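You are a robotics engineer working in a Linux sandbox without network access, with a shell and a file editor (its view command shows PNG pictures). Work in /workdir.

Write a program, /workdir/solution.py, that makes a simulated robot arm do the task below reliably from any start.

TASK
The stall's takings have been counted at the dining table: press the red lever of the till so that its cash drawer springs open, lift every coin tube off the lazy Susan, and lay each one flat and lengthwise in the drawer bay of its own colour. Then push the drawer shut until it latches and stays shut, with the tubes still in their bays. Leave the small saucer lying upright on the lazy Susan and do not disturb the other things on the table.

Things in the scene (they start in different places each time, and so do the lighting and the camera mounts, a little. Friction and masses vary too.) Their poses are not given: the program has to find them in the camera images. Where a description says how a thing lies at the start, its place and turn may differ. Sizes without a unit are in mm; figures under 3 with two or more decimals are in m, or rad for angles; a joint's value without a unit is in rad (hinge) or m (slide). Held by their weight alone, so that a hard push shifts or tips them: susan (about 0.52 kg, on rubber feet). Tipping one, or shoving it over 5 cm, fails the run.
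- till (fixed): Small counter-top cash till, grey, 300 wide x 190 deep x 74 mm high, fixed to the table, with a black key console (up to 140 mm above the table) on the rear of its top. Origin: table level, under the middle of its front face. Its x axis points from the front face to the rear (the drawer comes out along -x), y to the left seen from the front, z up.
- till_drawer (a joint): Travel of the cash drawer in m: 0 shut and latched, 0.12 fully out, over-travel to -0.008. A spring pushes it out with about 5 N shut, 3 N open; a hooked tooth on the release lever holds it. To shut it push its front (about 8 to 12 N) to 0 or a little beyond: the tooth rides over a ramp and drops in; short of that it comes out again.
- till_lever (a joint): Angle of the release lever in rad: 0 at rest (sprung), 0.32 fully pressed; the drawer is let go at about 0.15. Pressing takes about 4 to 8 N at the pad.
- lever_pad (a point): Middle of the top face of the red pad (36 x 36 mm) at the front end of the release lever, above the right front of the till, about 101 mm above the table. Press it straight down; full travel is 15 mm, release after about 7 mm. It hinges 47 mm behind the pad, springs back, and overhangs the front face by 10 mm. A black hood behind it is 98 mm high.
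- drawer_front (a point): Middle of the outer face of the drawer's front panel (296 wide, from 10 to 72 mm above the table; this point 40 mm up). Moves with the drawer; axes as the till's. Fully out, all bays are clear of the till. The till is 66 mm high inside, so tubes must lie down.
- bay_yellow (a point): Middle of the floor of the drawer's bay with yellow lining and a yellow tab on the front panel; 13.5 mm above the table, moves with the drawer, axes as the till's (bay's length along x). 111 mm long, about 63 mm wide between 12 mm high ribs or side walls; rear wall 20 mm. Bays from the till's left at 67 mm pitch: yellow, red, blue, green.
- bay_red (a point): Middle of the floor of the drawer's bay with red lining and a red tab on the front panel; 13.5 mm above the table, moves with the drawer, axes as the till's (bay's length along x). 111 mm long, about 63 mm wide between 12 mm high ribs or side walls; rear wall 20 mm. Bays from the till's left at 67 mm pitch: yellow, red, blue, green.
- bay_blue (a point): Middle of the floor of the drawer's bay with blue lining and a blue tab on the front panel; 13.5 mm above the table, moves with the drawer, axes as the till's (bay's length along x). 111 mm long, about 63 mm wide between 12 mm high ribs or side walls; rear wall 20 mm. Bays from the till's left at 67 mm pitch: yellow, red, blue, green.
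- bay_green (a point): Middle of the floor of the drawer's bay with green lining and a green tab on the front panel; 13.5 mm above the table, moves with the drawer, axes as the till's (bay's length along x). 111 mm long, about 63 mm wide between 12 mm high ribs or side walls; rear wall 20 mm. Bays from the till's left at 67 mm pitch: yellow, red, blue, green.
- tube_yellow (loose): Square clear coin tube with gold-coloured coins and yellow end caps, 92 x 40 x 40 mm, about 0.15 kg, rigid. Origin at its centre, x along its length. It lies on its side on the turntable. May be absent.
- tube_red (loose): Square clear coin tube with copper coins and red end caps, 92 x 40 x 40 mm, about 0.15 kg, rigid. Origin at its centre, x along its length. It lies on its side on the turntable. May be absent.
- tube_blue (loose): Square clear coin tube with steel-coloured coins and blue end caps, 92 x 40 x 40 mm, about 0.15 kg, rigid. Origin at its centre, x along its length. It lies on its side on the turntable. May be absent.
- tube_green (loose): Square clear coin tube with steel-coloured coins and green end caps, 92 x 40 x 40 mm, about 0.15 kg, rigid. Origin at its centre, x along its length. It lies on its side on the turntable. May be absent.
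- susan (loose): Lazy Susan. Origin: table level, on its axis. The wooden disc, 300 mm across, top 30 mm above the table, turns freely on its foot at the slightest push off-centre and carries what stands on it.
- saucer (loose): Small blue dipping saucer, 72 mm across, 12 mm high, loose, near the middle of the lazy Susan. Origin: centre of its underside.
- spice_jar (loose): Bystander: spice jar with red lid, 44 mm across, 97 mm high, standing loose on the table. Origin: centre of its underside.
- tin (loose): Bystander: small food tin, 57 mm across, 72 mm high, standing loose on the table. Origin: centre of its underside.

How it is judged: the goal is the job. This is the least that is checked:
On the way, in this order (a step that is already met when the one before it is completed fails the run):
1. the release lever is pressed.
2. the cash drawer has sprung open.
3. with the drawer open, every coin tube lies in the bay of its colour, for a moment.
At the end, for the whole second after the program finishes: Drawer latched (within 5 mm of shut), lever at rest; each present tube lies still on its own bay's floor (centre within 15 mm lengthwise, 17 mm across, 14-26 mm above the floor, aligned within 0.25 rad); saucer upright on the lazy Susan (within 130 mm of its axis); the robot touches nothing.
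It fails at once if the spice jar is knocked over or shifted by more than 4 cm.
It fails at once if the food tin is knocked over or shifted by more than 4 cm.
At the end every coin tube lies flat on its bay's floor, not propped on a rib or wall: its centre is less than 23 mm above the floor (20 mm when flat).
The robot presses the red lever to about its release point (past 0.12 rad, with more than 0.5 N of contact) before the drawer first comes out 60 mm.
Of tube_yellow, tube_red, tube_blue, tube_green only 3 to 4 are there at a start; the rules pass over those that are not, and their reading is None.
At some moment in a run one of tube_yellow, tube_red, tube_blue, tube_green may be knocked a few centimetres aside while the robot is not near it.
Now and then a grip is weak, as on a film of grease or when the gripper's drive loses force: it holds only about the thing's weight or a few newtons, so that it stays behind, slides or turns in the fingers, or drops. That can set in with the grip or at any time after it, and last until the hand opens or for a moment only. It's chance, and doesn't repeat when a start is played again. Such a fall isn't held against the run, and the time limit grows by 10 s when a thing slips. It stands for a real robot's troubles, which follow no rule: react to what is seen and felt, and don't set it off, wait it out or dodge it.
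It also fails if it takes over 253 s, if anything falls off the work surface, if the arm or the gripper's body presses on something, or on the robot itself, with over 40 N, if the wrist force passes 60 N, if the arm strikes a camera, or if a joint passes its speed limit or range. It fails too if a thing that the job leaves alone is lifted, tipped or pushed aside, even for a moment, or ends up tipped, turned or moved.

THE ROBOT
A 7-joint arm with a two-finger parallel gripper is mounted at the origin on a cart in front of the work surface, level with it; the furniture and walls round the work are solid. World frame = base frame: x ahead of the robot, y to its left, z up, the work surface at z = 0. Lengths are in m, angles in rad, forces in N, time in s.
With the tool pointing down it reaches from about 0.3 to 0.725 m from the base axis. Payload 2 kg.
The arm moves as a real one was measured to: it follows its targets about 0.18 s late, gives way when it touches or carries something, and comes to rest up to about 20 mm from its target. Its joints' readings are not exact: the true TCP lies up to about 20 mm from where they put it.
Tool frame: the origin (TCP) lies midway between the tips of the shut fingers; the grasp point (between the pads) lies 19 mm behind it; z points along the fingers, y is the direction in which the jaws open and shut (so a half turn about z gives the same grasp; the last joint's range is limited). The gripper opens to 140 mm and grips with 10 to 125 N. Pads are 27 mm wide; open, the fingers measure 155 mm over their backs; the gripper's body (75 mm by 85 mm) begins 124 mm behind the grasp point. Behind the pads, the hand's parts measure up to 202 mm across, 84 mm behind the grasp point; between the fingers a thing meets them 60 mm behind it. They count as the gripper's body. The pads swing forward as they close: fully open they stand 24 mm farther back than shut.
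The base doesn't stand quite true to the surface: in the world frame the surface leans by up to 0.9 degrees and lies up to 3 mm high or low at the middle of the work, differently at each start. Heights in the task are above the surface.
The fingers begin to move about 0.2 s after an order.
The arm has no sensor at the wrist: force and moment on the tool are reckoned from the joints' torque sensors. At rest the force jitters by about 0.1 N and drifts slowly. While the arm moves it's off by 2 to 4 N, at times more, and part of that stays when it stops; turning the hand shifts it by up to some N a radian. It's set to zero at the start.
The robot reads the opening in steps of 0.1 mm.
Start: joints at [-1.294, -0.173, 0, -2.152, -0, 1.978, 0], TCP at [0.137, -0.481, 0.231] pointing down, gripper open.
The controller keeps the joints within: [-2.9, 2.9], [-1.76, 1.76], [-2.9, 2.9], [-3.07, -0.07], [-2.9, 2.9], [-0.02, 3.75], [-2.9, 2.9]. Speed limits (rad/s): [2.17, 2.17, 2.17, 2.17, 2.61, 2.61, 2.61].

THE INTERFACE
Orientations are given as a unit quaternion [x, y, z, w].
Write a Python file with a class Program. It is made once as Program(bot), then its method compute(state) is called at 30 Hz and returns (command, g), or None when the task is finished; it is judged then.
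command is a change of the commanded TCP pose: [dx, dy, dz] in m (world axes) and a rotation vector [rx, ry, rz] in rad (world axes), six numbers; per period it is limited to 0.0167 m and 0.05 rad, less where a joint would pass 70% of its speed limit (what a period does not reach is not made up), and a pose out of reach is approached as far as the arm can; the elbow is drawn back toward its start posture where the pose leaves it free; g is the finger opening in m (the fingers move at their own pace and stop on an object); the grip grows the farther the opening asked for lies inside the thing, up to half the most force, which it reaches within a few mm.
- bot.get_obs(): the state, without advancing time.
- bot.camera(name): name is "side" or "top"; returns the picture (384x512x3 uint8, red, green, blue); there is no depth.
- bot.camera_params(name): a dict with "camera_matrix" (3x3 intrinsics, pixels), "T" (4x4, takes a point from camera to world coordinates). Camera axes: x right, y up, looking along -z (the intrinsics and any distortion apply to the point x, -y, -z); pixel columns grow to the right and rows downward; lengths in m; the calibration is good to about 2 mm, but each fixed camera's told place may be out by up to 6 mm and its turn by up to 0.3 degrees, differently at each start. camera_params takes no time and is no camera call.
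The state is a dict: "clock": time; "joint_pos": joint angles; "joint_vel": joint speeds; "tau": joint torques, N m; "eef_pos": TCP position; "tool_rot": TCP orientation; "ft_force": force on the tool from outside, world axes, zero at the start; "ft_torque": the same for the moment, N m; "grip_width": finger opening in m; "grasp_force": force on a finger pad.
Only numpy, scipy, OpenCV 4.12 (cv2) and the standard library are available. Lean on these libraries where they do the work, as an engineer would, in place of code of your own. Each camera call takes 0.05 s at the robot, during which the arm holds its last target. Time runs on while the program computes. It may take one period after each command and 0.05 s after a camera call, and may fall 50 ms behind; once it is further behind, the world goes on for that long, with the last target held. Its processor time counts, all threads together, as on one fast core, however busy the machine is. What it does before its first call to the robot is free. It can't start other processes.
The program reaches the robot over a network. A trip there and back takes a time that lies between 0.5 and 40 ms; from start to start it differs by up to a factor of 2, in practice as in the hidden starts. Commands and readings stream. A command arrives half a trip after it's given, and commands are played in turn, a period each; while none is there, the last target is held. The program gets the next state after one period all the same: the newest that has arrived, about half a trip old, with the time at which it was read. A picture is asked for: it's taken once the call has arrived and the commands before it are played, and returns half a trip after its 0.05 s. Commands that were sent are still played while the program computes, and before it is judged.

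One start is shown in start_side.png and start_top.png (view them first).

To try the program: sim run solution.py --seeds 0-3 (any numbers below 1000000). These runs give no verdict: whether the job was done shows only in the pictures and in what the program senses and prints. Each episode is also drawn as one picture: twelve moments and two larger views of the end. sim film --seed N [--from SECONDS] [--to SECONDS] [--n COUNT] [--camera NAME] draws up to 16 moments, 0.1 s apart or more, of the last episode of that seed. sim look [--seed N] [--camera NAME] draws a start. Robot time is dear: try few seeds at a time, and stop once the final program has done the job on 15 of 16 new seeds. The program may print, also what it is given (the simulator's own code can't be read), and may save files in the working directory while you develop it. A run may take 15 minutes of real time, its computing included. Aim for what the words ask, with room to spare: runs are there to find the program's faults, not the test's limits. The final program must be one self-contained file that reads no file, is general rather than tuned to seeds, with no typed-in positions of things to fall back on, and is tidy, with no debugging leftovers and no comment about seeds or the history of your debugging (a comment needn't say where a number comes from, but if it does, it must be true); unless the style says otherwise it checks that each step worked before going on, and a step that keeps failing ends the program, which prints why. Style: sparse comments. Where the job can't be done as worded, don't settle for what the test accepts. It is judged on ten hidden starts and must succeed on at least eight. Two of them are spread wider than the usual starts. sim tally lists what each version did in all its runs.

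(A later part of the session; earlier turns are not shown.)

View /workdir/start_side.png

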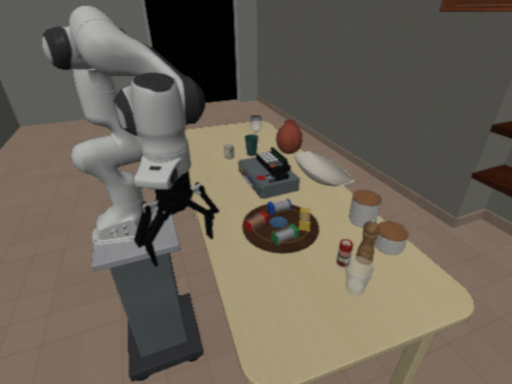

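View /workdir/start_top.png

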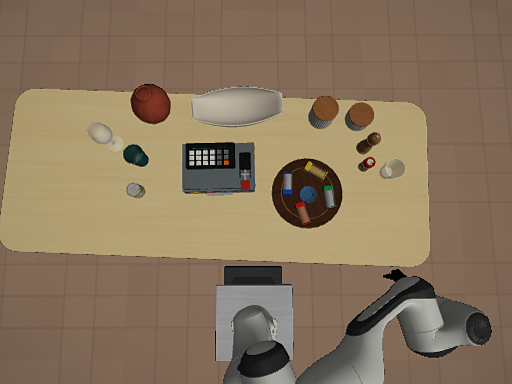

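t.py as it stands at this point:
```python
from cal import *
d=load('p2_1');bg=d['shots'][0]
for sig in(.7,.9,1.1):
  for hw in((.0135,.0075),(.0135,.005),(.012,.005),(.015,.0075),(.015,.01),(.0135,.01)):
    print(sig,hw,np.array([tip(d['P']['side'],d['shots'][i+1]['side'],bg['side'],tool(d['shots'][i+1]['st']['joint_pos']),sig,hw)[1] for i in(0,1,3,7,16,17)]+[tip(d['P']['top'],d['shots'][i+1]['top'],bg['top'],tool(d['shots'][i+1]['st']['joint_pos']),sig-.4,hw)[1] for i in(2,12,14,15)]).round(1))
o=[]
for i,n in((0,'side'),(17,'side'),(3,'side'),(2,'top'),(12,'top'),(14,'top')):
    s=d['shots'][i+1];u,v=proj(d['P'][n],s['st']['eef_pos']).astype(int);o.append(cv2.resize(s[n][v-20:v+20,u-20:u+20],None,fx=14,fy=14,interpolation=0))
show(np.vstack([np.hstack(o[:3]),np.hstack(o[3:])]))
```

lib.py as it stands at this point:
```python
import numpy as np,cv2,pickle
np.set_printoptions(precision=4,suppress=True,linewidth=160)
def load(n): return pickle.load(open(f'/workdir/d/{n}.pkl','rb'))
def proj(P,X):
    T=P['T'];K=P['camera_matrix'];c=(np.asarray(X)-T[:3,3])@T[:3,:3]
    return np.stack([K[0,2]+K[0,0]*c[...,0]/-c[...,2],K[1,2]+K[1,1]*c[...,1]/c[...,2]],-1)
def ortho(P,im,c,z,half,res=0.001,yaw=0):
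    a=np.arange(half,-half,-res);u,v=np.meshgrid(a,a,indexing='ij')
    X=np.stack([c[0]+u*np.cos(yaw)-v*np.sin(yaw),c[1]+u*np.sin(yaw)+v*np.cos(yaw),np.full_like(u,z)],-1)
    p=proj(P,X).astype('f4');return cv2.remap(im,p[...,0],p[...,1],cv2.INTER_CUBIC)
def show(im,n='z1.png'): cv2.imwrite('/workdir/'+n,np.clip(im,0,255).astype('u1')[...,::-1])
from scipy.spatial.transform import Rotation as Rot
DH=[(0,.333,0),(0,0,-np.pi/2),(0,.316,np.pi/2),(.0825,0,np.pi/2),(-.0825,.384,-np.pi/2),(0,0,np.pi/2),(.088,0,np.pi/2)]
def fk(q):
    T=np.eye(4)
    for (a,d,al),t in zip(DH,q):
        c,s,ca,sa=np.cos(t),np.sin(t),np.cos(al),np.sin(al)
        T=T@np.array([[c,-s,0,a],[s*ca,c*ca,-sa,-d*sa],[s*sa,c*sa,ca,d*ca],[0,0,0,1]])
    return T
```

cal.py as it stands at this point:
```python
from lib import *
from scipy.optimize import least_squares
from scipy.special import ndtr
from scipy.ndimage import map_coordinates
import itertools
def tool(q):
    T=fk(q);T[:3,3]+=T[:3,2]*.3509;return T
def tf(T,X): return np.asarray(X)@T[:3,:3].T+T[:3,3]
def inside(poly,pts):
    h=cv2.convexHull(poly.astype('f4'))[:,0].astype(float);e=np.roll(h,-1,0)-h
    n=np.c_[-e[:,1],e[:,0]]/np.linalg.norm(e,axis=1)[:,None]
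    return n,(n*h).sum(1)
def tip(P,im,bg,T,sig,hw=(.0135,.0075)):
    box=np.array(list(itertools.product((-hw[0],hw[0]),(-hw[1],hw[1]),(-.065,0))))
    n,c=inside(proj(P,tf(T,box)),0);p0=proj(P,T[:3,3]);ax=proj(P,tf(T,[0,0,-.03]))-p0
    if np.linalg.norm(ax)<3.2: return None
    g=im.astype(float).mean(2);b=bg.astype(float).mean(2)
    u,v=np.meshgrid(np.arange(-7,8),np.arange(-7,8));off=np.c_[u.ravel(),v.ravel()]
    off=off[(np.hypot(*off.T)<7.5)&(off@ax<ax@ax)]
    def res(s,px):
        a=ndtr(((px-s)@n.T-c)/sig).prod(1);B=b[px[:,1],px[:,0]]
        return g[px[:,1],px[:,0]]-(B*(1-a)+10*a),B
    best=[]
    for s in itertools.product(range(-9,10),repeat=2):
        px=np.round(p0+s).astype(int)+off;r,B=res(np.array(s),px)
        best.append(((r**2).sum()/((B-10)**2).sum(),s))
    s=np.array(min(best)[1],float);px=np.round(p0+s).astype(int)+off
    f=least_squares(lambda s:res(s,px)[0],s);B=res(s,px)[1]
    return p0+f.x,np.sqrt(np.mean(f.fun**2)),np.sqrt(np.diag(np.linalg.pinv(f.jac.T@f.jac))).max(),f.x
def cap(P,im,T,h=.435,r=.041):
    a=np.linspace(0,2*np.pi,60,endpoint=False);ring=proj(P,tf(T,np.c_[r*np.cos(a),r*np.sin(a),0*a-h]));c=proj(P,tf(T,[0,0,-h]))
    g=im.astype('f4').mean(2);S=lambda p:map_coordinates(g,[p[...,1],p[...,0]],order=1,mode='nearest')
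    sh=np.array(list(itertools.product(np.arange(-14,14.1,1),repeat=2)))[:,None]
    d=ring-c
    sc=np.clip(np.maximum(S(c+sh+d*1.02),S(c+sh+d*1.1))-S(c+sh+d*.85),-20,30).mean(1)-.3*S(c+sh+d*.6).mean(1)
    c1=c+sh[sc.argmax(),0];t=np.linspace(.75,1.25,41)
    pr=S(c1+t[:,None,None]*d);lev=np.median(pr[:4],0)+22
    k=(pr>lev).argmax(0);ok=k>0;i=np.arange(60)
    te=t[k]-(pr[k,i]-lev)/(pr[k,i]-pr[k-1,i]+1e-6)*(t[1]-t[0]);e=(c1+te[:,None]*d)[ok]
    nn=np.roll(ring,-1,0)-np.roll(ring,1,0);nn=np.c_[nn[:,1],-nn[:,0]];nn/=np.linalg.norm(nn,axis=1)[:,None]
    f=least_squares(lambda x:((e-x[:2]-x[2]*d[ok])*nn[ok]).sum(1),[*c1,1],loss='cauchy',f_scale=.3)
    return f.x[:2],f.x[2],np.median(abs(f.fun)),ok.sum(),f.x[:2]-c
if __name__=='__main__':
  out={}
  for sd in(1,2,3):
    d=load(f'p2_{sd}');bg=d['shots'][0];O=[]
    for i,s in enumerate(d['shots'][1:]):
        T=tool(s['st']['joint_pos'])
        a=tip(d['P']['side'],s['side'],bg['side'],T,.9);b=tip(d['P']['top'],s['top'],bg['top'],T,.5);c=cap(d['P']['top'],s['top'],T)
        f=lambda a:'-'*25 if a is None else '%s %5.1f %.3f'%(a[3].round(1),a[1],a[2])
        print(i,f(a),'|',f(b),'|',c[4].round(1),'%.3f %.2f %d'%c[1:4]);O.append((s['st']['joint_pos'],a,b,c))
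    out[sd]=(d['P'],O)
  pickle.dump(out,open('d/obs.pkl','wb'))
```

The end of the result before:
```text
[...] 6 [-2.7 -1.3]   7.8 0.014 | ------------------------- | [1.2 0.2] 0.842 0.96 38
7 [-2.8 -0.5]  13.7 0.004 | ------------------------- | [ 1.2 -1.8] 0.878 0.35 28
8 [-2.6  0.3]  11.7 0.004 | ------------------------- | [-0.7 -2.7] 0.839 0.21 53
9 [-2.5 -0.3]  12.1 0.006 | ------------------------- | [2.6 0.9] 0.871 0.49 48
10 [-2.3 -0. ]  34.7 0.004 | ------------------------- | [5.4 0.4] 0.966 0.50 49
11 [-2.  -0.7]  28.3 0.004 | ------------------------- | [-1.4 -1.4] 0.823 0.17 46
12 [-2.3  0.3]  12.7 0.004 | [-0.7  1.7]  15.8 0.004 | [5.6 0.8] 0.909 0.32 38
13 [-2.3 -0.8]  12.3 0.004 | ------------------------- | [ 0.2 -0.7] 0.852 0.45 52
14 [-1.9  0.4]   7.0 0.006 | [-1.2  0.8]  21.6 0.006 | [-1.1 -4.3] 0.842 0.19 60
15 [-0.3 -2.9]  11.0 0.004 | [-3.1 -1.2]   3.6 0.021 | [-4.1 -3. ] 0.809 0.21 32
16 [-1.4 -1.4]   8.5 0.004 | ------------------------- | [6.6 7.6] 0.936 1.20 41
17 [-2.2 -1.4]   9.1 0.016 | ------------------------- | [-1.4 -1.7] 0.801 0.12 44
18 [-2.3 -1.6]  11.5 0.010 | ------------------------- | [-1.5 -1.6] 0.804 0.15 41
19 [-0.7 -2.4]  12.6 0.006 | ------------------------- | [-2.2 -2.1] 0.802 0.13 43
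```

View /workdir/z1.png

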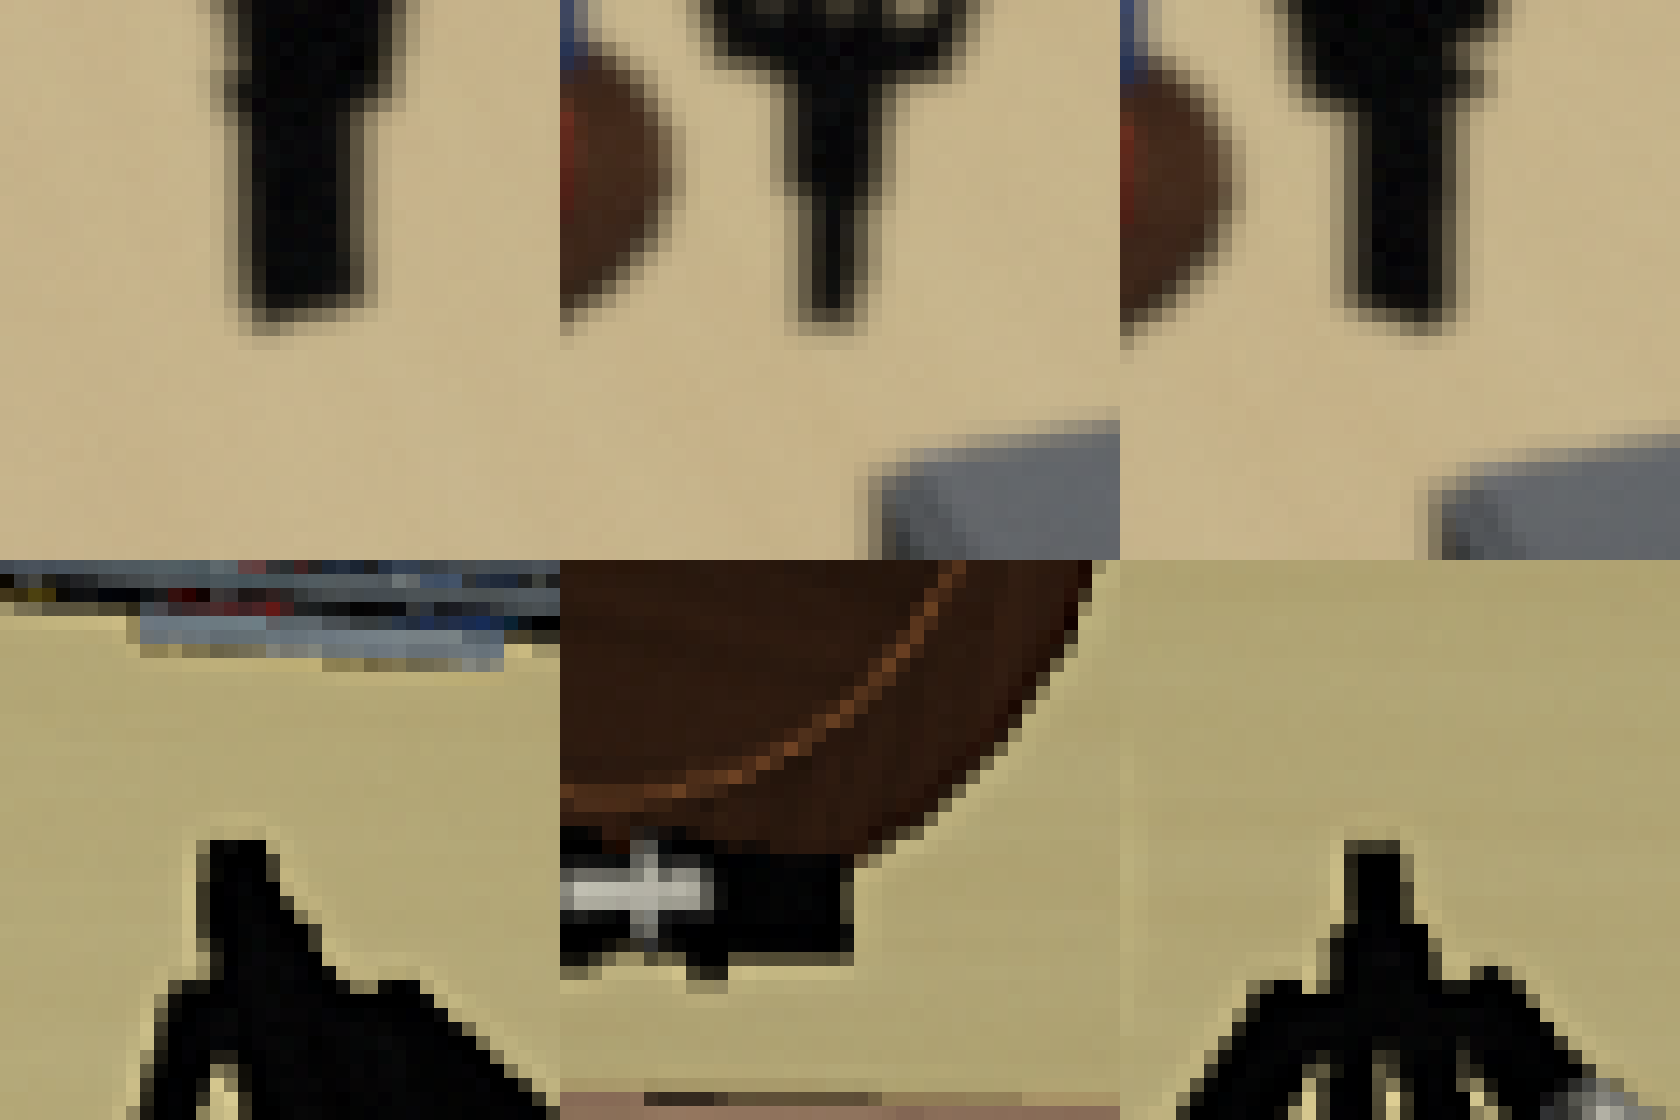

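```bash
cd /workdir; python3 - <<'E'
t=open('cal.py').read()
t=t.replace("h=.435,r=.041","h=.428,r=.034").replace("hw=(.0135,.0075)):","hw=(.0135,.0075),gam=None):\n    gam=gam or (2.2 if sig>.7 else 1.)")
t=t.replace("(B*(1-a)+10*a),B","(B**gam*(1-a)+10**gam*a)**(1/gam),B")
t=t.replace("np.maximum(S(c+sh+d*1.02),S(c+sh+d*1.1))","np.maximum(S(c+sh+d*1.08),S(c+sh+d*1.16))").replace("bg['top'],T,.5)","bg['top'],T,.4)")
t=t.replace("for i,s in enumerate(d['shots'][1:]):","bg={'top':bg['top'],'side':bg['side'].copy()};bg['side'][:,:215]=np.percentile([s['side'][:,:215] for s in d['shots'][1:]],60,axis=0)\n    for i,s in enumerate(d['shots'][1:]):")
open('cal.py','w').write(t)
E
cat > t.py <<'E'
from cal import *
d=load('p2_1');bg=d['shots'][0]
for gam in(1.5,2.2):
 for sig in(.75,.9,1.05):
    print(gam,sig,np.array([tip(d['P']['side'],d['shots'][i+1]['side'],bg['side'],tool(d['shots'][i+1]['st']['joint_pos']),sig,gam=gam)[1] for i in(0,1,3,7,16,17)]).round(1))
E
python3 t.py; python3 cal.py
```

```text
1.5 0.75 [ 9.5  9.7 10.1 10.1  9.4  9.7]
1.5 0.9 [7.  7.3 7.5 7.9 7.6 6.9]
1.5 1.05 [6.5 6.4 6.3 7.  7.2 5.8]
2.2 0.75 [8.  6.9 6.7 8.2 9.  8.9]
2.2 0.9 [8.6 6.7 6.  8.  9.3 8.6]
2.2 1.05 [10.9  8.5  7.9  9.1 11.  10.7]
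0 [0.2 0.5]   8.6 0.004 | ------------------------- | [-5.5  0.3] 0.911 0.39 60
1 [-0.8  2.4]   6.7 0.004 | ------------------------- | [-2.2  1.1] 0.972 0.28 60
2 [-0.1  1.6]  10.9 0.004 | [-4.6  2.3]  10.5 0.005 | [-4.  -0.2] 0.967 0.81 60
3 [-0.9  1.4]   6.0 0.005 | ------------------------- | [-4.4  1.4] 0.939 0.33 54
4 [-1.5  1.4]   8.6 0.009 | ------------------------- | [-4.5  2.5] 0.916 0.49 60
5 [-1.2  2.2]   8.2 0.007 | ------------------------- | [-4.2  1.1] 0.986 0.45 60
6 [-1.5  1.1]   6.0 0.015 | ------------------------- | [-3.4  2.9] 0.920 0.45 60
7 [-1.5  2.3]   8.0 0.006 | ------------------------- | [-2.1  2.9] 0.916 0.46 58
8 [-0.9  3. ]  10.9 0.005 | ------------------------- | [-2.   1.1] 0.986 0.36 60
9 [-1.3  2.2]   7.0 0.017 | ------------------------- | [-1.7  2.5] 0.933 0.30 60
10 [-1.2  2.3]   7.2 0.006 | ------------------------- | [-0.8  1.6] 0.925 0.32 60
11 [-1.   1.7]   4.9 0.006 | ------------------------- | [-2.6  1.4] 0.978 0.26 59
12 [-1.2  2.5]   4.4 0.005 | [-1.9  4.2]   7.6 0.004 | [-0.8  3. ] 0.826 0.47 60
13 [-1.1  1.7]   3.2 0.023 | ------------------------- | [-3.1  1.4] 0.959 0.12 60
14 [-0.3  2.4]   6.5 0.010 | [-2.7  3. ]  17.4 0.004 | [-2.8  0.2] 0.997 0.33 53
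15 [ 0.1 -0.3]  10.9 0.005 | [-4.8  1.1]  10.7 0.003 | [-6.   1.1] 0.821 0.20 54
16 [-0.9  1.1]   9.3 0.005 | ------------------------- | [-4.2  1.2] 0.948 0.19 60
17 [-1.   1.6]   8.6 0.007 | ------------------------- | [-4.4  1.5] 0.941 0.24 55
18 [-0.9  1.2]   6.2 0.005 | ------------------------- | [-4.6  1.5] 0.926 0.44 56
19 [0.  0.4]   7.3 0.004 | ------------------------- | [-5.5  0.5] 0.926 0.44 60
0 [-0.7 -1.7]   5.3 0.010 | ------------------------- | [-2.4 -2.5] 0.909 0.35 60
1 [-1.8  0.8]   6.6 0.005 | ------------------------- | [-0.2 -1.8] 0.989 0.21 59
2 [-1.2 -0.4]   6.4 0.012 | [-2.7 -0.2]   4.3 0.028 | [-0.4 -3.4] 1.033 0.79 60
3 [-2.2 -0.5]   4.9 0.011 | ------------------------- | [-1.8 -1.5] 0.931 0.25 60
4 [-2.8 -0.5]  10.4 0.009 | ------------------------- | [-1.9 -1.1] 0.911 0.44 60
5 [-2.4 -0.3]   8.8 0.008 | ------------------------- | [-1.6 -1.9] 0.978 0.40 60
6 [-2.7 -0.8]   7.8 0.015 | ------------------------- | [-0.9 -1. ] 0.900 0.52 60
7 [-2.8  0.2]  11.4 0.005 | ------------------------- | [-0.6 -0.9] 0.917 0.44 55
8 [-2.2  0.9]  10.6 0.005 | ------------------------- | [-0.7 -2.1] 0.990 0.34 60
9 [-2.5  0.6]  11.9 0.009 | ------------------------- | [-0.1 -0.6] 0.941 0.32 60
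10 [-2.3  0.6]   7.0 0.006 | ------------------------- | [ 0.8 -0.7] 0.946 0.31 60
11 [-2.1 -0. ]   5.6 0.005 | ------------------------- | [-0.9 -1.1] 0.969 0.40 60
12 [-2.3  0.8]   4.7 0.005 | [-0.7  1.7]  14.0 0.004 | [0.1 0.2] 0.820 0.30 60
13 [-2.2 -0.1]   9.6 0.005 | ------------------------- | [-1.1 -1.4] 0.967 0.22 60
14 [-1.5  0.9]  10.8 0.007 | [-1.2  0.8]  20.3 0.006 | [-0.6 -2. ] 0.986 0.32 54
15 [-0.9 -2.2]   8.3 0.004 | [-3.1 -1.2]   3.4 0.017 | [-2.4 -2.7] 0.918 0.55 48
16 [-1.7 -0.7]  12.0 0.004 | ------------------------- | [-1.6 -1.6] 0.946 0.27 60
17 [-2.2 -0.3]   5.1 0.020 | ------------------------- | [-1.7 -1.4] 0.934 0.30 60
18 [-2.2 -0.7]   4.9 0.012 | ------------------------- | [-2.  -1.7] 0.923 0.50 60
19 [-0.9 -1.6]   4.6 0.008 | ------------------------- | [-2.2 -2.1] 0.924 0.57 60
0 [-0.2  0.3]   7.6 0.004 | ------------------------- | [-0.4 -1.4] 0.937 0.50 60
1 [-1.4  2.2]   6.1 0.004 | ------------------------- | [ 1.6 -0.6] 0.983 0.43 60
2 [-0.5  1.5]   7.1 0.014 | [-1.2  0.9]  10.6 0.004 | [ 0.9 -1.3] 1.014 0.60 60
3 [-1.5  1.4]   3.1 0.017 | ------------------------- | [-0.6 -0.4] 0.931 0.37 58
4 [-2.3  1.9]   7.5 0.014 | ------------------------- | [-0.5 -0.2] 0.920 0.51 60
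5 [-1.7  1.8]   5.5 0.015 | ------------------------- | [-0.2 -1.2] 0.994 0.35 60
6 [-2.2  1.2]   5.4 0.021 | ------------------------- | [-0.2  0.5] 0.910 0.50 60
7 [-1.9  2.3]   9.6 0.006 | ------------------------- | [0.7 0.3] 0.940 0.46 58
8 [-1.4  3. ]   8.6 0.006 | ------------------------- | [ 1.1 -0.7] 0.982 0.26 60
9 [-1.7  3.1]   7.7 0.020 | ------------------------- | [1.6 0.4] 0.910 0.25 60
10 [-1.5  2.7]   4.4 0.006 | ------------------------- | [2.5 0.3] 0.912 0.31 60
11 [-1.2  2.1]   7.0 0.006 | ------------------------- | [0.3 0.4] 0.955 0.41 60
12 [-1.4  2.7]   4.5 0.005 | [0.9 2.9]   9.5 0.003 | [2.8 0.5] 0.830 0.46 60
13 [-1.4  1.7]   8.1 0.005 | ------------------------- | [ 0.3 -0.2] 0.958 0.16 60
14 [-0.8  2.9]  12.3 0.005 | [0.8 0.8]   0.9 0.000 | [1.1 0.2] 0.937 0.36 54
15 [-0.2 -0.4]   9.3 0.005 | [-1.4 -0.1]  11.4 0.004 | [ 0.3 -2. ] 0.997 0.34 48
16 [-1.2  1.2]  22.2 0.005 | ------------------------- | [-0.3 -0.6] 0.949 0.15 60
17 [-9.   3.3]   8.0 0.023 | ------------------------- | [-0.4 -0.6] 0.938 0.25 53
18 [-10.5   2.6]   6.7 0.039 | ------------------------- | [-0.8 -0.4] 0.925 0.39 59
19 [-0.4  0.2]   7.1 0.004 | ------------------------- | [-1.1 -1.3] 0.921 0.45 60
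```

```bash
cd /workdir; sed -i 's/(2.2 if sig>.7 else 1.)/(1.8 if sig>.7 else 1.)/' cal.py; python3 cal.py >/dev/null; cat > t.py <<'E'
from cal import *
D=pickle.load(open('d/obs.pkl','rb'))
def cam(P,x):
    T=P['T'].copy();T[:3,:3]=Rot.from_rotvec(x[:3]).as_matrix()@T[:3,:3];T[:3,3]+=x[3:];return dict(P,T=T)
bad={(3,17,'s'),(3,18,'s'),(3,16,'s'),(3,14,'t'),(2,2,'t'),(2,15,'t')}
def res(x,det=False):
    R=[];G=x[57:]
    for k,(sd,(P,O)) in enumerate(D.items()):
        y=x[k*19:k*19+19];top=cam(P['top'],y[7:13]);side=cam(P['side'],y[13:19])
        R+=[y[:7]/.01,y[7:10]/.003,y[10:13]/.004,y[13:16]/.003,y[16:]/.004]
        for i,(q,a,b,c) in enumerate(O):
            T=tool(q+y[:7]);p=tf(T,[0,0,G[0]]);q6=q+y[:7];q6[6]=0;e=[np.zeros(2)]*3
            if a and (sd,i,'s') not in bad: e[0]=proj(side,p)+G[4:6]-a[0]
            if b and (sd,i,'t') not in bad: e[1]=proj(top,p)+G[4:6]-b[0]
            e[2]=proj(top,tf(tool(q6),G[1:4]+[0,0,-.428]))+G[4:6]-c[0]
            R+=[e[0]/.25,e[1]/.3,e[2]/.4]
            if det: print(sd,i,*[v.round(2) for v in e],'tcp err',((T[:3,3]-tool(q)[:3,3])*1e3).round(1))
        if det: print(y[:7],y[7:13],y[13:])
    return np.concatenate(R+[G[4:6]/1])
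f=least_squares(res,np.zeros(63),loss='soft_l1',x_scale=.01);res(f.x,1);print(f.x[57:],f.cost)
E
python3 t.py
```

```text
1 0 [0.07 0.08] [0. 0.] [0.36 0.15] tcp err [ 0.4 10.8 -6.5]
1 1 [ 0.  -0.2] [0. 0.] [-0.15  0.14] tcp err [-5.   6.9 -8.6]
1 2 [-0.17  0.26] [ 0.08 -0.08] [-0.07 -0.3 ] tcp err [-3.1  7.6 -7.8]
1 3 [-0.02 -0.06] [0. 0.] [-0.04  0.15] tcp err [-3.2 11.  -7. ]
1 4 [0.03 0.02] [0. 0.] [0.02 0.06] tcp err [-3.  12.5 -7.4]
1 5 [ 0.12 -0.08] [0. 0.] [-0.02  0.09] tcp err [-3.6  9.3 -8.9]
1 6 [-0.02  0.63] [0. 0.] [ 0.05 -0.02] tcp err [-6.4 11.1 -7.2]
1 7 [-0.01 -0.25] [0. 0.] [-0.04  0.03] tcp err [-9.1  9.2 -7.4]
1 8 [ 0.02 -0.22] [0. 0.] [0.08 0.42] tcp err [ -8.3   4.6 -10. ]
1 9 [-0.1  0. ] [0. 0.] [-0.23 -0.22] tcp err [-10.1   5.7  -6.9]
1 10 [0.1  0.06] [0. 0.] [-0.23  0.13] tcp err [-11.1   0.6  -6.1]
1 11 [0.11 0.2 ] [0. 0.] [-0.09  0.47] tcp err [-9.1  2.4 -5.1]
1 12 [-0.06 -0.11] [ 0.22 -0.06] [ 0.09 -1.14] tcp err [-11.1   0.5  -5.7]
1 13 [-0.09 -0.08] [0. 0.] [-0.02 -0.05] tcp err [-8.1  6.5 -5.4]
1 14 [-0.05  0.16] [-0.04  0.02] [ 0.03 -0.25] tcp err [-6.3  3.3 -8.8]
1 15 [ 0. -0.] [-0.13  0.04] [ 0.08 -0.27] tcp err [ 0.2 10.6 -1.2]
1 16 [ 0.03 -0.01] [0. 0.] [ 0.13 -0.14] tcp err [-4.8  9.4 -5.5]
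1 17 [-0.05 -0.09] [0. 0.] [-0.02  0.08] tcp err [-3.6 10.7 -7.1]
1 18 [-0.01  0.04] [0. 0.] [-0.09  0.09] tcp err [-3.  11.2 -6.7]
1 19 [0.05 0.01] [0. 0.] [0.14 0.03] tcp err [ 0.1 11.1 -6.2]
[ 0.001   0.0037  0.0061 -0.0096  0.0194 -0.006  -0.    ] [-0.0044 -0.0019 -0.     -0.0001 -0.0018  0.0026] [ 0.0002 -0.0008  0.0017 -0.0025  0.0005  0.0001]
2 0 [-0.1   0.23] [0. 0.] [0.38 0.02] tcp err [ 1.8 10.9 -3.4]
2 1 [-0.04 -0.51] [0. 0.] [-0.11  0.07] tcp err [-3.6  6.5 -5.5]
2 2 [-0.05  0.17] [0. 0.] [-0.95  0.41] tcp err [-1.4  8.3 -4.5]
2 3 [ 0.1 -0.1] [0. 0.] [ 0.01 -0.2 ] tcp err [-2.  11.9 -3.5]
2 4 [ 0.03 -0.25] [0. 0.] [ 0.14 -0.05] tcp err [-2.2 13.8 -3.2]
2 5 [0.15 0.12] [0. 0.] [-0.02 -0.09] tcp err [-1.9 11.  -4.9]
2 6 [-0.13  0.54] [0. 0.] [-0.4  0.2] tcp err [-6.  12.5 -3.1]
2 7 [-0.03 -0.03] [0. 0.] [-0.07  0.26] tcp err [-9.3 10.6 -3.2]
2 8 [ 0.16 -0.01] [0. 0.] [0.17 0.7 ] tcp err [-7.9  6.2 -5.9]
2 9 [-0.1  -0.15] [0. 0.] [-0.4  -0.14] tcp err [-9.9  7.2 -3.4]
2 10 [0.   0.04] [0. 0.] [-0.64  0.03] tcp err [-11.1   2.1  -3. ]
2 11 [0.01 0.19] [0. 0.] [-0.04  0.34] tcp err [-8.9  4.5 -1.8]
2 12 [-0.08 -0.12] [0.22 0.05] [ 0.33 -0.75] tcp err [-10.3   1.7  -2.8]
2 13 [0.04 0.1 ] [0. 0.] [0.18 0.08] tcp err [-7.   6.9 -2.6]
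2 14 [0.07 0.05] [ 0.12 -0.28] [ 0.03 -0.53] tcp err [-5.2  3.6 -5.8]
2 15 [0.07 0.01] [0. 0.] [-0.55  0.7 ] tcp err [ 1.7 11.5  1.5]
2 16 [-0.14  0.04] [0. 0.] [ 0.19 -0.08] tcp err [-3.6  9.6 -2.6]
2 17 [-0.02 -0.18] [0. 0.] [ 0.05 -0.16] tcp err [-2.4 11.7 -3.7]
2 18 [ 0.12 -0.08] [0. 0.] [0.09 0.05] tcp err [-1.8 12.2 -3.2]
2 19 [-0.03  0.01] [0. 0.] [ 0.07 -0.27] tcp err [ 1.5 11.2 -3. ]
[ 0.0019  0.0001  0.0077 -0.0053  0.0192 -0.0109  0.    ] [-0.0032  0.0004  0.0007 -0.0053  0.0033 -0.0006] [-0.0028 -0.0001 -0.0004 -0.0013 -0.0031  0.0009]
3 0 [0.05 0.14] [0. 0.] [0.07 0.06] tcp err [ 0.4 11.4 -6. ]
3 1 [ 0.08 -0.15] [0. 0.] [-0.27  0.12] tcp err [-5.1  7.  -8.1]
3 2 [-0.21  0.2 ] [-0.01 -0.13] [-0.73 -0.57] tcp err [-2.9  8.4 -7.5]
3 3 [-0.07 -0.12] [0. 0.] [ 0.33 -0.2 ] tcp err [-3.4 11.5 -6.5]
3 4 [ 0.08 -0.55] [0. 0.] [-0.04  0.09] tcp err [-3.3 13.2 -6.8]
3 5 [0.02 0.11] [0. 0.] [0.01 0.31] tcp err [-3.5 10.3 -8.5]
3 6 [0.06 0.61] [0. 0.] [ 0.22 -0.08] tcp err [-6.9 11.6 -6.6]
3 7 [-0.09 -0.1 ] [0. 0.] [0.09 0.63] tcp err [-9.7  9.5 -6.7]
3 8 [0.03 0.02] [0. 0.] [-0.02  0.49] tcp err [-8.7  5.  -9.5]
3 9 [-0.02 -0.57] [0. 0.] [-0.43  0.13] tcp err [-10.6   6.   -6.4]
3 10 [ 0.12 -0.07] [0. 0.] [-0.31  0.1 ] tcp err [-11.7   0.6  -5.6]
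3 11 [0.04 0.13] [0. 0.] [ 0.3  -0.03] tcp err [-9.8  3.  -4.6]
3 12 [-0.1  -0.18] [ 0.49 -0.01] [-0.4  0. ] tcp err [-11.3   0.5  -5.1]
3 13 [-0.08  0.12] [0. 0.] [ 0.12 -0.08] tcp err [-8.5  6.6 -4.9]
3 14 [-0.02 -0.05] [0. 0.] [-0.19 -1.75] tcp err [-6.4  3.6 -8.6]
3 15 [-0.07  0.04] [-0.24 -0.04] [-1.62  1.03] tcp err [ 0.1 11.3 -0.6]
3 16 [0. 0.] [0. 0.] [ 0.24 -0.16] tcp err [-5.1  9.7 -5. ]
3 17 [0. 0.] [0. 0.] [0.1  0.04] tcp err [-3.8 11.2 -6.6]
3 18 [0. 0.] [0. 0.] [ 0.33 -0.23] tcp err [-3.2 11.8 -6.2]
3 19 [0.07 0.12] [0. 0.] [ 0.55 -0.03] tcp err [ 0.  11.6 -5.7]
[ 0.002   0.0031  0.0062 -0.0087  0.0188 -0.0086  0.    ] [ 0.0032 -0.0007 -0.0003 -0.0032  0.0012 -0.0015] [ 0.003  -0.0005  0.0016 -0.0028 -0.0047  0.0003]
[ 0.0004 -0.0007 -0.0006  0.0023  0.0322  0.5522] 63.98510132984665
```

```bash
cd /workdir; cat > t.py <<'E'
from cal import *
P=load('p2_1')['P'];q0=np.array([0,-.173,0,-2.152,0,1.978,0])
def down(yaw): return Rot.from_euler('z',yaw)*Rot.from_euler('x',np.pi)
def ik(p,R):
    def r(q):
        T=tool(q);return np.r_[T[:3,3]-p,(Rot.from_matrix(T[:3,:3])*R.inv()).as_rotvec(),q[2]*.05]
    f=least_squares(r,q0);return f.x
def cam(P,x):
    T=P['T'].copy();T[:3,:3]=Rot.from_rotvec(x[:3]).as_matrix()@T[:3,:3];T[:3,3]+=x[3:];return dict(P,T=T)
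def J(f): return np.array([(f(e*1e-5)-f(e*0))/1e-5 for e in np.eye(19)]).T
W=[ik(p,down(0)) for p in[(.35,.25,.03),(.35,-.25,.03),(.5,0,.03),(.7,.2,.05),(.7,-.2,.05)]]
def ev(poses):
    H=np.diag(1/np.r_[[.01]*7,[.003]*3,[.004]*3,[.003]*3,[.004]*3]**2)
    for p,rx,ry,t in poses:
        q=ik(p,Rot.from_rotvec([rx,ry,0])*down(0))
        j=J(lambda x:proj(cam(P['side'],x[13:]),tool(q+x[:7])[:3,3]))/.25;H+=j.T@j
        if t: j=J(lambda x:proj(cam(P['top'],x[7:13]),tool(q+x[:7])[:3,3]))/.3;H+=j.T@j
    C=np.linalg.inv(H);o=[]
    for q in W:
        j=J(lambda x:np.r_[proj(cam(P['top'],x[7:13]),tool(q+x[:7])[:3,3])*4.1,tool(q+x[:7])[2,3]*1e3]);o.append(np.sqrt(np.diag(j@C@j.T)).round(1))
    print(*o)
ev([])
A=[((.45,-.25,.2),0,-.6,1),((.45,0,.2),0,-.6,1),((.45,.25,.2),0,-.6,1)]
ev(A)
B=[((.35,-.3,.17),0,0,0),((.62,-.2,.2),0,0,0),((.35,.3,.17),0,0,0)]
ev(A+B)
C=[((.35,-.15,.17),.55,0,1),((.35,.2,.17),-.4,0,1)]
ev(A+B+C); ev(A[::2]+B+C); ev(A[1:2]+B[1:2]+C); ev(A[::2]+C)
ev(A[::2]+B+C+[((.65,0,.2),0,-.8,1)])
E
python3 t.py
```

```text
[9.4 9.2 5.7] [9.4 9.3 5.7] [9.2 9.8 6.4] [12.  10.2  8.7] [12.1 10.1  8.7]
[1.8 1.3 2.4] [1.8 1.3 2.4] [1.5 1.2 2.9] [2.1 2.2 4.3] [2.3 2.1 4.3]
[1.5 1.2 1.9] [1.5 1.2 1.9] [1.2 1.1 2.2] [1.5 1.7 3.3] [1.8 1.6 3.3]
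[1.  1.  1.7] [1.  1.  1.7] [0.9 0.9 2. ] [1.2 1.6 3. ] [1.4 1.5 3. ]
[1.  1.1 1.8] [1.  1.  1.8] [1.  0.9 2.1] [1.3 1.7 3.2] [1.5 1.6 3.2]
[1.3 1.8 2.3] [1.5 1.6 2.3] [1.5 1.1 2.6] [2.2 2.4 3.8] [2.8 1.8 3.8]
[1.1 1.2 2.4] [1.1 1.2 2.4] [1.1 1.1 2.8] [1.6 2.2 4.4] [1.6 2.2 4.4]
[1.  0.9 1.7] [1.  0.9 1.7] [0.8 0.8 2. ] [1.1 1.4 3. ] [1.2 1.4 3. ]
```

```bash
cd /workdir; cat > vis.py <<'E'
"""Open the till, sort the coin tubes from the lazy Susan into its drawer, and shut it."""
from itertools import product

import cv2
import numpy as np
from scipy.ndimage import map_coordinates
from scipy.optimize import least_squares
from scipy.spatial.transform import Rotation as Rot
from scipy.special import ndtr

# Arm: modified DH rows (a, d, alpha) and the distance from the last joint's frame to the TCP.
DH = [(0, .333, 0), (0, 0, -np.pi / 2), (0, .316, np.pi / 2), (.0825, 0, np.pi / 2),
      (-.0825, .384, -np.pi / 2), (0, 0, np.pi / 2), (.088, 0, np.pi / 2)]
TOOL_LENGTH = .3509

# Till, in its own frame.
PAD = np.array([.008, -.112, .101])
TILL_TOP = .074

SUSAN_RADIUS, SUSAN_TOP = .15, .03


class Failure(Exception):
    pass


def forward(q):
    """TCP position and rotation matrix for the joint angles q."""
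    T = np.eye(4)
    for (a, d, alpha), angle in zip(DH, q):
        c, s, ca, sa = np.cos(angle), np.sin(angle), np.cos(alpha), np.sin(alpha)
        T = T @ [[c, -s, 0, a], [s * ca, c * ca, -sa, -d * sa], [s * sa, c * sa, ca, d * ca], [0, 0, 0, 1]]
    return T[:3, 3] + TOOL_LENGTH * T[:3, 2], T[:3, :3]


def wrap(angle, period=2 * np.pi):
    return (angle + period / 2) % period - period / 2


def box(xs, ys, zs):
    return np.array(list(product(xs, ys, zs)), float)


def circle(radius, z, n=48):
    a = np.linspace(0, 2 * np.pi, n, endpoint=False)
    return np.c_[radius * np.cos(a), radius * np.sin(a), np.full(n, z)]


def sample(image, pixels):
    """Bilinear samples of an image at an array of (column, row) positions."""
    flat = pixels.reshape(-1, pixels.shape[-2], 2).astype(np.float32)
    values = cv2.remap(image, flat, None, cv2.INTER_LINEAR, borderMode=cv2.BORDER_REPLICATE)
    return values.reshape(pixels.shape[:-1] + image.shape[2:])


def hull_edges(points):
    """Corners of the convex hull of image points, and its edges' inward normals."""
    order = cv2.convexHull(points.astype(np.float32), returnPoints=False)[:, 0]
    edges = points[np.roll(order, -1)] - points[order]
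    return order, np.c_[-edges[:, 1], edges[:, 0]] / np.linalg.norm(edges, axis=1)[:, None]


def coverage(points, pixels, blur):
    """How much of each pixel the blurred convex hull of some image points covers."""
    order, normals = hull_edges(points)
    return ndtr((pixels @ normals.T - (normals * points[order]).sum(1)).min(-1) / blur)


class Frame:
    """A pose that is turned about the vertical only."""

    def __init__(self, x, y, z, yaw=0.):
        self.p, self.yaw = np.array([x, y, z], float), yaw
        c, s = np.cos(yaw), np.sin(yaw)
        self.R = np.array([[c, -s, 0], [s, c, 0], [0, 0, 1]])

    def world(self, points):
        return np.asarray(points) @ self.R.T + self.p

    def local(self, points):
        return (np.asarray(points) - self.p) @ self.R


class Camera:
    def __init__(self, K, R, p, blur, gamma):
        self.K, self.R, self.p, self.blur, self.gamma = K, R, p, blur, gamma

    def adjusted(self, change):
        return Camera(self.K, Rot.from_rotvec(change[:3]).as_matrix() @ self.R, self.p + change[3:],
                      self.blur, self.gamma)

    def project(self, points):
        c = (np.asarray(points) - self.p) @ self.R * [1, -1, -1]
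        return c[..., :2] / c[..., 2:] * np.diag(self.K)[:2] + self.K[:2, 2]

    def locate(self, pixels, z):
        """Where the rays of the pixels meet the height z."""
        c = (np.asarray(pixels) - self.K[:2, 2]) / np.diag(self.K)[:2]
        rays = np.concatenate([c * [1, -1], -np.ones_like(c[..., :1])], -1) @ self.R.T
        return self.p + rays * (z - self.p[2]) / rays[..., 2:]


def find_fingertip(camera, image, background, q):
    """Pixel of the tip of the shut, black fingers, or None if it is not seen clearly."""
    p, R = forward(q)
    outline = camera.project(box((-.0135, .0135), (-.0075, .0075), (-.065, 0)) @ R.T + p)
    guess = camera.project(p)
    axis = camera.project(p - .03 * R[:, 2]) - guess
    if np.linalg.norm(axis) < 3.2:
        return None
    window = np.array(list(product(range(-7, 8), repeat=2)))
    window = window[(np.hypot(*window.T) < 7.5) & (window @ axis < axis @ axis)]
    seen, behind, black = image.mean(2), background.mean(2), 10.

    def misfit(pixels, cover):
        rows, cols, g = pixels[..., 1], pixels[..., 0], camera.gamma
        return seen[rows, cols] - (behind[rows, cols] ** g * (1 - cover) + black ** g * cover) ** (1 / g)

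    near = np.round(guess).astype(int) + window
    shifts = np.array(list(product(range(-10, 11), repeat=2)))
    pixels = near + shifts[:, None]
    cover = coverage(outline, near, camera.blur)
    contrast = np.sqrt((((behind[pixels[..., 1], pixels[..., 0]] - black) * cover) ** 2).mean(1))
    best = np.argmin(np.sqrt((misfit(pixels, cover) ** 2).mean(1)) / (contrast + 1))
    fit = least_squares(lambda s: misfit(pixels[best], coverage(outline + s, pixels[best], camera.blur)),
                        shifts[best].astype(float))
    if contrast[best] < 20 or np.sqrt(np.mean(fit.fun ** 2)) > .4 * contrast[best]:
        return None
    return guess + fit.x


def calibrate(cameras, sightings):
    """Joint offsets and corrected cameras that explain (camera name, joints, fingertip pixel) sightings."""
    spread = np.r_[[.01] * 7, ([.003] * 3 + [.004] * 3) * 2]

    def unpack(x):
        x = x * spread
        return x[:7], {'top': cameras['top'].adjusted(x[7:13]), 'side': cameras['side'].adjusted(x[13:])}

    def errors(x):
        offsets, fitted = unpack(x)
        return np.array([fitted[name].project(forward(q + offsets)[0]) - pixel for name, q, pixel in sightings])

    def residuals(x):
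        e = errors(x).ravel() / .3
        return np.r_[e / (1 + e ** 2 / 4) ** .3, x]

    x = least_squares(residuals, np.zeros(len(spread))).x
    return *unpack(x), np.linalg.norm(errors(x), axis=1)


def table_colour(camera, image):
    return np.median(sample(image, camera.project(box(np.linspace(.3, .8, 20), np.linspace(-.6, .6, 40), [0]))), 0)


def fit_outline(cameras, images, shape, start, reach):
    """Fit shape(x), the corners of a convex dark thing, to its outline against the table in both pictures."""
    x = np.array(start, float)
    steps = np.linspace(-1, 1, 25)
    for width in (reach, 3., 2.5):
        found = []
        for name, camera in cameras.items():
            table = table_colour(camera, images[name])
            corners = shape(x)
            points = camera.project(corners)
            order, normals = hull_edges(points)
            for i, j, normal in zip(order, np.roll(order, -1), normals):
                count = int(np.ceil(np.linalg.norm(points[j] - points[i]) / 2))
                for t in (np.arange(count) + .5) / count:
                    found.append((name, i, j, t, normal, camera.project(corners[i] * (1 - t) + corners[j] * t), table))
        name, i, j, t, normal, pixel, table = map(np.array, zip(*found))
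        lines = pixel[:, None] + width * steps[:, None] * normal[:, None]
        top = name == 'top'
        profile = np.where(top[:, None, None], sample(images['top'], lines), sample(images['side'], lines))
        red = profile[..., 0] / table[:, :1]
        level = (red[:, 0] + red.min(1)) / 2
        k = np.argmax(red < level[:, None], 1)
        rows = np.arange(len(k))
        good = (k > 0) & (abs(profile[:, 0] / table - 1).max(1) < .17) & (red.min(1) < .75)
        back = (level - red[rows, k]) / (red[rows, k - 1] - red[rows, k] + 1e-6)
        edge = pixel + (width * (steps[k] - back * (steps[1] - steps[0])))[:, None] * normal

        def residuals(v):
            corners = shape(v[:-2])
            points = corners[i] * (1 - t[:, None]) + corners[j] * t[:, None]
            pixels = np.where(top[:, None], cameras['top'].project(points), cameras['side'].project(points))
            return np.r_[(((pixels - edge) * normal).sum(1) + np.where(top, v[-2], v[-1]))[good], 2 * v[-2:]]

        fit = least_squares(residuals, np.r_[x, 0, 0], loss='cauchy', f_scale=.4, x_scale='jac')
        x = fit.x[:-2]
    print('   dbg', fit.x, good[top].mean(), good[~top].mean(), np.median(abs(fit.fun)))
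    return x, np.sum(abs(fit.fun[:-2][top[good]]) < 1) / top.sum()


def find_susan(cameras, images):
    top, image = cameras['top'], images['top']
    shade = image / table_colour(top, image)
    wood = ((shade[..., 0] < .55) & (shade[..., 1] < .85 * shade[..., 0])).astype(np.float32)
    centres = box(np.arange(.25, .9, .008), np.arange(-.6, .6, .008), [0])[:, None]
    score = sum(weight * sample(wood, top.project(centres + circle(radius, SUSAN_TOP, 20))).mean(1)
                for radius, weight in ((.06, .5), (.125, 1), (.142, 1), (.16, -1)))
    rim = np.r_[circle(SUSAN_RADIUS, SUSAN_TOP), circle(SUSAN_RADIUS, .015)]
    centre, quality = fit_outline(cameras, images, lambda x: rim + x, centres[score.argmax(), 0], 5.)
    if quality < .4:
        raise Failure('the lazy Susan was not found')
    return centre


def find_till(cameras, images):
    top, image = cameras['top'], images['top']
    shade = image / table_colour(top, image)
    red = (shade[..., 0] > .45) & (shade[..., 1:].max(2) < .5 * shade[..., 0])
    grey = (shade[..., 2] > 1.25 * shade[..., 0]).astype(np.float32)
    inner = box(np.linspace(.01, .18, 12), np.linspace(-.14, .14, 16), [TILL_TOP])
    outer = np.r_[box(np.linspace(0, .19, 10), (-.17, .17), [.04]), box((-.035, .21), np.linspace(-.15, .15, 14), [.04])]
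    count, _, stats, centres = cv2.connectedComponentsWithStats(red.astype(np.uint8))
    options = []
    for k in range(1, count):
        if 35 < stats[k, cv2.CC_STAT_AREA] < 170:
            pad = top.locate(centres[k], PAD[2])
            for yaw in np.arange(-1.5, 1.5, .02):
                frame = Frame(*Frame(*pad, yaw).world(-PAD), yaw)
                score = [sample(grey, top.project(frame.world(points))).mean() for points in (inner, outer)]
                options.append((score[0] - score[1], *frame.p, yaw))
    if not options:
        raise Failure('the red lever was not found')
    body = box((0, .19), (-.15, .15), (0, TILL_TOP))
    pose, quality = fit_outline(cameras, images, lambda x: Frame(*x).world(body), max(options)[1:], 4.)
    if quality < .3:
        raise Failure('the till was not found')
    return Frame(*pose)
E
cat > t.py <<'E'
from vis import *
import lib,time
def cams(P): return {n:Camera(P[n]['camera_matrix'],P[n]['T'][:3,:3],P[n]['T'][:3,3],*a) for n,a in(('top',(.4,1.)),('side',(.9,1.8)))}
if __name__=='__main__':
 o=[]
 for s in range(20):
    d=lib.load(f'start{s}');C=cams(d['P']);I={n:d['im'][n][0].astype('f4') for n in C}
    t=time.time();su=find_susan(C,I);T=find_till(C,I);print(s,su,T.p,round(T.yaw,3),round(time.time()-t,2))
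    o.append(lib.ortho(d['P']['top'],I['top'],T.world([.05,0,0]),.074+T.p[2],.2,.0005,T.yaw))
 im=np.mean(o,0)
 for k in range(0,800,100): im[k,::4]=255;im[::4,k]=255
 lib.show(im)
E
python3 t.py
```

View /workdir/z1.png

```text
   dbg [ 0.63   -0.0914 -0.0011  0.2029  0.2191] 1.0 0.9385964912280702 0.19098340098700967
   dbg [ 0.4537  0.2907  0.0057 -0.1839  0.104   0.6886] 0.72 0.5063291139240507 0.13380536809072618
0 [ 0.63   -0.0914 -0.0011] [0.4537 0.2907 0.0057] -0.184 0.27
   dbg [ 0.4536  0.2362 -0.0076  0.1199  0.2555] 1.0 0.7878787878787878 0.13987479781684337
   dbg [ 0.5428 -0.2471 -0.005  -0.0881  0.2528 -0.1282] 0.6854838709677419 0.6974789915966386 0.18422937783747984
1 [ 0.4536  0.2362 -0.0076] [ 0.5428 -0.2471 -0.005 ] -0.088 0.21
   dbg [ 0.4504 -0.2482  0.0006  0.3553  0.3995] 1.0 0.9538461538461539 0.16472632191581682
   dbg [ 0.4458  0.178   0.0107 -0.155   0.1309  0.6688] 0.7868852459016393 0.6352941176470588 0.1860088689079556
2 [ 0.4504 -0.2482  0.0006] [0.4458 0.178  0.0107] -0.155 0.17
   dbg [ 0.5933  0.127  -0.0035  0.1163  0.4199] 1.0 0.73 0.12135766415349042
   dbg [ 0.5802 -0.2101  0.0039  0.0268 -0.9717 -0.0629] 0.8943089430894309 0.5701754385964912 0.2762872614958284
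3 [ 0.5933  0.127  -0.0035] [ 0.5802 -0.2101  0.0039] 0.027 0.19
   dbg [ 0.4547 -0.2792 -0.0029  0.2725  0.9593] 1.0 0.8560606060606061 0.24408527659041188
   dbg [ 0.5453  0.2109  0.0084 -0.1575  0.353  -0.626 ] 0.776 0.7228915662650602 0.1908145890788272
4 [ 0.4547 -0.2792 -0.0029] [0.5453 0.2109 0.0084] -0.158 0.2
   dbg [0.5475 0.2374 0.0068 0.4464 0.0875] 1.0 0.8829787234042553 0.11137126422977545
   dbg [ 0.4164 -0.2292  0.0001 -0.0817 -0.9908 -0.3399] 0.8870967741935484 0.7333333333333333 0.21623052423380024
5 [0.5475 0.2374 0.0068] [ 0.4164 -0.2292  0.0001] -0.082 0.2
   dbg [ 0.5102 -0.3053  0.0087  0.4283  0.7768] 0.9863013698630136 0.8636363636363636 0.25095973036317765
   dbg [ 0.5354  0.1279  0.0181 -0.0484  0.4436 -0.0389] 0.7642276422764228 0.8045977011494253 0.19906038440323742
6 [ 0.5102 -0.3053  0.0087] [0.5354 0.1279 0.0181] -0.048 0.17
   dbg [0.5323 0.2075 0.0065 0.337  0.2176] 1.0 0.8556701030927835 0.1157901207830338
   dbg [ 0.5531 -0.2363  0.0052 -0.0951  0.2671  0.1879] 0.7741935483870968 0.6666666666666666 0.2483419776198239
7 [0.5323 0.2075 0.0065] [ 0.5531 -0.2363  0.0052] -0.095 0.27
   dbg [ 0.5161 -0.2332 -0.0002  0.2107  0.6288] 1.0 0.9921875 0.14021894841252275
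   dbg [0.5401 0.263  0.0027 0.094  0.1184 0.4388] 0.75 0.7349397590361446 0.22822723189920383
8 [ 0.5161 -0.2332 -0.0002] [0.5401 0.263  0.0027] 0.094 0.17
   dbg [ 0.4702  0.2724 -0.0028  0.234   0.5498] 1.0 0.6559139784946236 0.13726700863853372
   dbg [ 0.5226 -0.1363  0.0026  0.1013  0.1909  0.7863] 0.7213114754098361 0.8317757009345794 0.2635204217804926
9 [ 0.4702  0.2724 -0.0028] [ 0.5226 -0.1363  0.0026] 0.101 0.19
   dbg [ 0.5558 -0.2591  0.0042  0.5538  0.4728] 1.0 0.8384615384615385 0.12820816746082375
   dbg [ 0.4547  0.1694  0.0225 -0.1339 -0.8051 -0.5659] 0.8709677419354839 0.7093023255813954 0.250717188614497
10 [ 0.5558 -0.2591  0.0042] [0.4547 0.1694 0.0225] -0.134 0.17
   dbg [ 0.5211 -0.2361  0.0071  0.5482  0.1985] 1.0 0.828125 0.17681327900074761
   dbg [ 0.4733  0.2898  0.0183 -0.17    0.9502 -0.6185] 0.6850393700787402 0.7341772151898734 0.1107413873537515
11 [ 0.5211 -0.2361  0.0071] [0.4733 0.2898 0.0183] -0.17 0.18
   dbg [ 0.4496  0.3252 -0.0009  0.376   0.59  ] 1.0 0.7777777777777778 0.13587827305813893
   dbg [ 0.4794 -0.1129  0.0058 -0.1186  0.1529  0.9241] 0.8032786885245902 0.5619047619047619 0.17021413227782756
12 [ 0.4496  0.3252 -0.0009] [ 0.4794 -0.1129  0.0058] -0.119 0.17
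   dbg [ 0.6849 -0.1547 -0.0083  0.02    0.5904] 0.9931506849315068 0.9159663865546218 0.22831221506304572
   dbg [ 0.5405  0.2304 -0.0026 -0.0655 -0.0833  1.1849] 0.7398373983739838 0.4567901234567901 0.20454110692163852
13 [ 0.6849 -0.1547 -0.0083] [ 0.5405  0.2304 -0.0026] -0.066 0.21
   dbg [ 0.5372 -0.3047 -0.0062  0.0728  0.4507] 0.958904109589041 0.9708029197080292 0.1342814825652482
   dbg [ 0.5092  0.2377  0.0044 -0.0665  0.0219 -0.642 ] 0.8709677419354839 0.6987951807228916 0.3080827718318563
14 [ 0.5372 -0.3047 -0.0062] [0.5092 0.2377 0.0044] -0.067 0.26
   dbg [ 0.592  -0.2314 -0.0097  0.2081  0.3606] 1.0 0.782258064516129 0.11290632181503904
   dbg [ 0.4901  0.3278  0.0108 -0.1687 -1.0136 -0.482 ] 0.8492063492063492 0.7466666666666667 0.21404722525595066
15 [ 0.592  -0.2314 -0.0097] [0.4901 0.3278 0.0108] -0.169 0.17
   dbg [0.5099 0.3208 0.0046 0.4298 0.6382] 1.0 0.9444444444444444 0.1857876694277792
   dbg [ 0.4533 -0.163   0.0156 -0.0546  0.3746 -0.0422] 0.7096774193548387 0.7678571428571429 0.13856794763380087
16 [0.5099 0.3208 0.0046] [ 0.4533 -0.163   0.0156] -0.055 0.16
   dbg [ 0.5948 -0.1104 -0.0062  0.1206  0.2251] 1.0 0.8260869565217391 0.20821427552340283
   dbg [ 0.5507  0.2443 -0.0036 -0.0624 -0.062  -0.1258] 0.717741935483871 0.4430379746835443 0.17728113345372165
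17 [ 0.5948 -0.1104 -0.0062] [ 0.5507  0.2443 -0.0036] -0.062 0.18
   dbg [0.4562 0.2805 0.0076 0.5427 0.3106] 1.0 0.7340425531914894 0.11612845155801921
   dbg [ 0.467  -0.3052  0.0045 -0.1527 -0.8856 -0.6851] 0.888 0.6614173228346457 0.27163421387257436
18 [0.4562 0.2805 0.0076] [ 0.467  -0.3052  0.0045] -0.153 0.2
   dbg [ 0.5592  0.2431 -0.0022  0.1993  0.1102] 1.0 0.5894736842105263 0.11178507107990454
   dbg [ 0.4379 -0.0796  0.0006 -0.1601  0.1099  0.1875] 0.8548387096774194 0.36792452830188677 0.18332519047308649
19 [ 0.5592  0.2431 -0.0022] [ 0.4379 -0.0796  0.0006] -0.16 0.17
```

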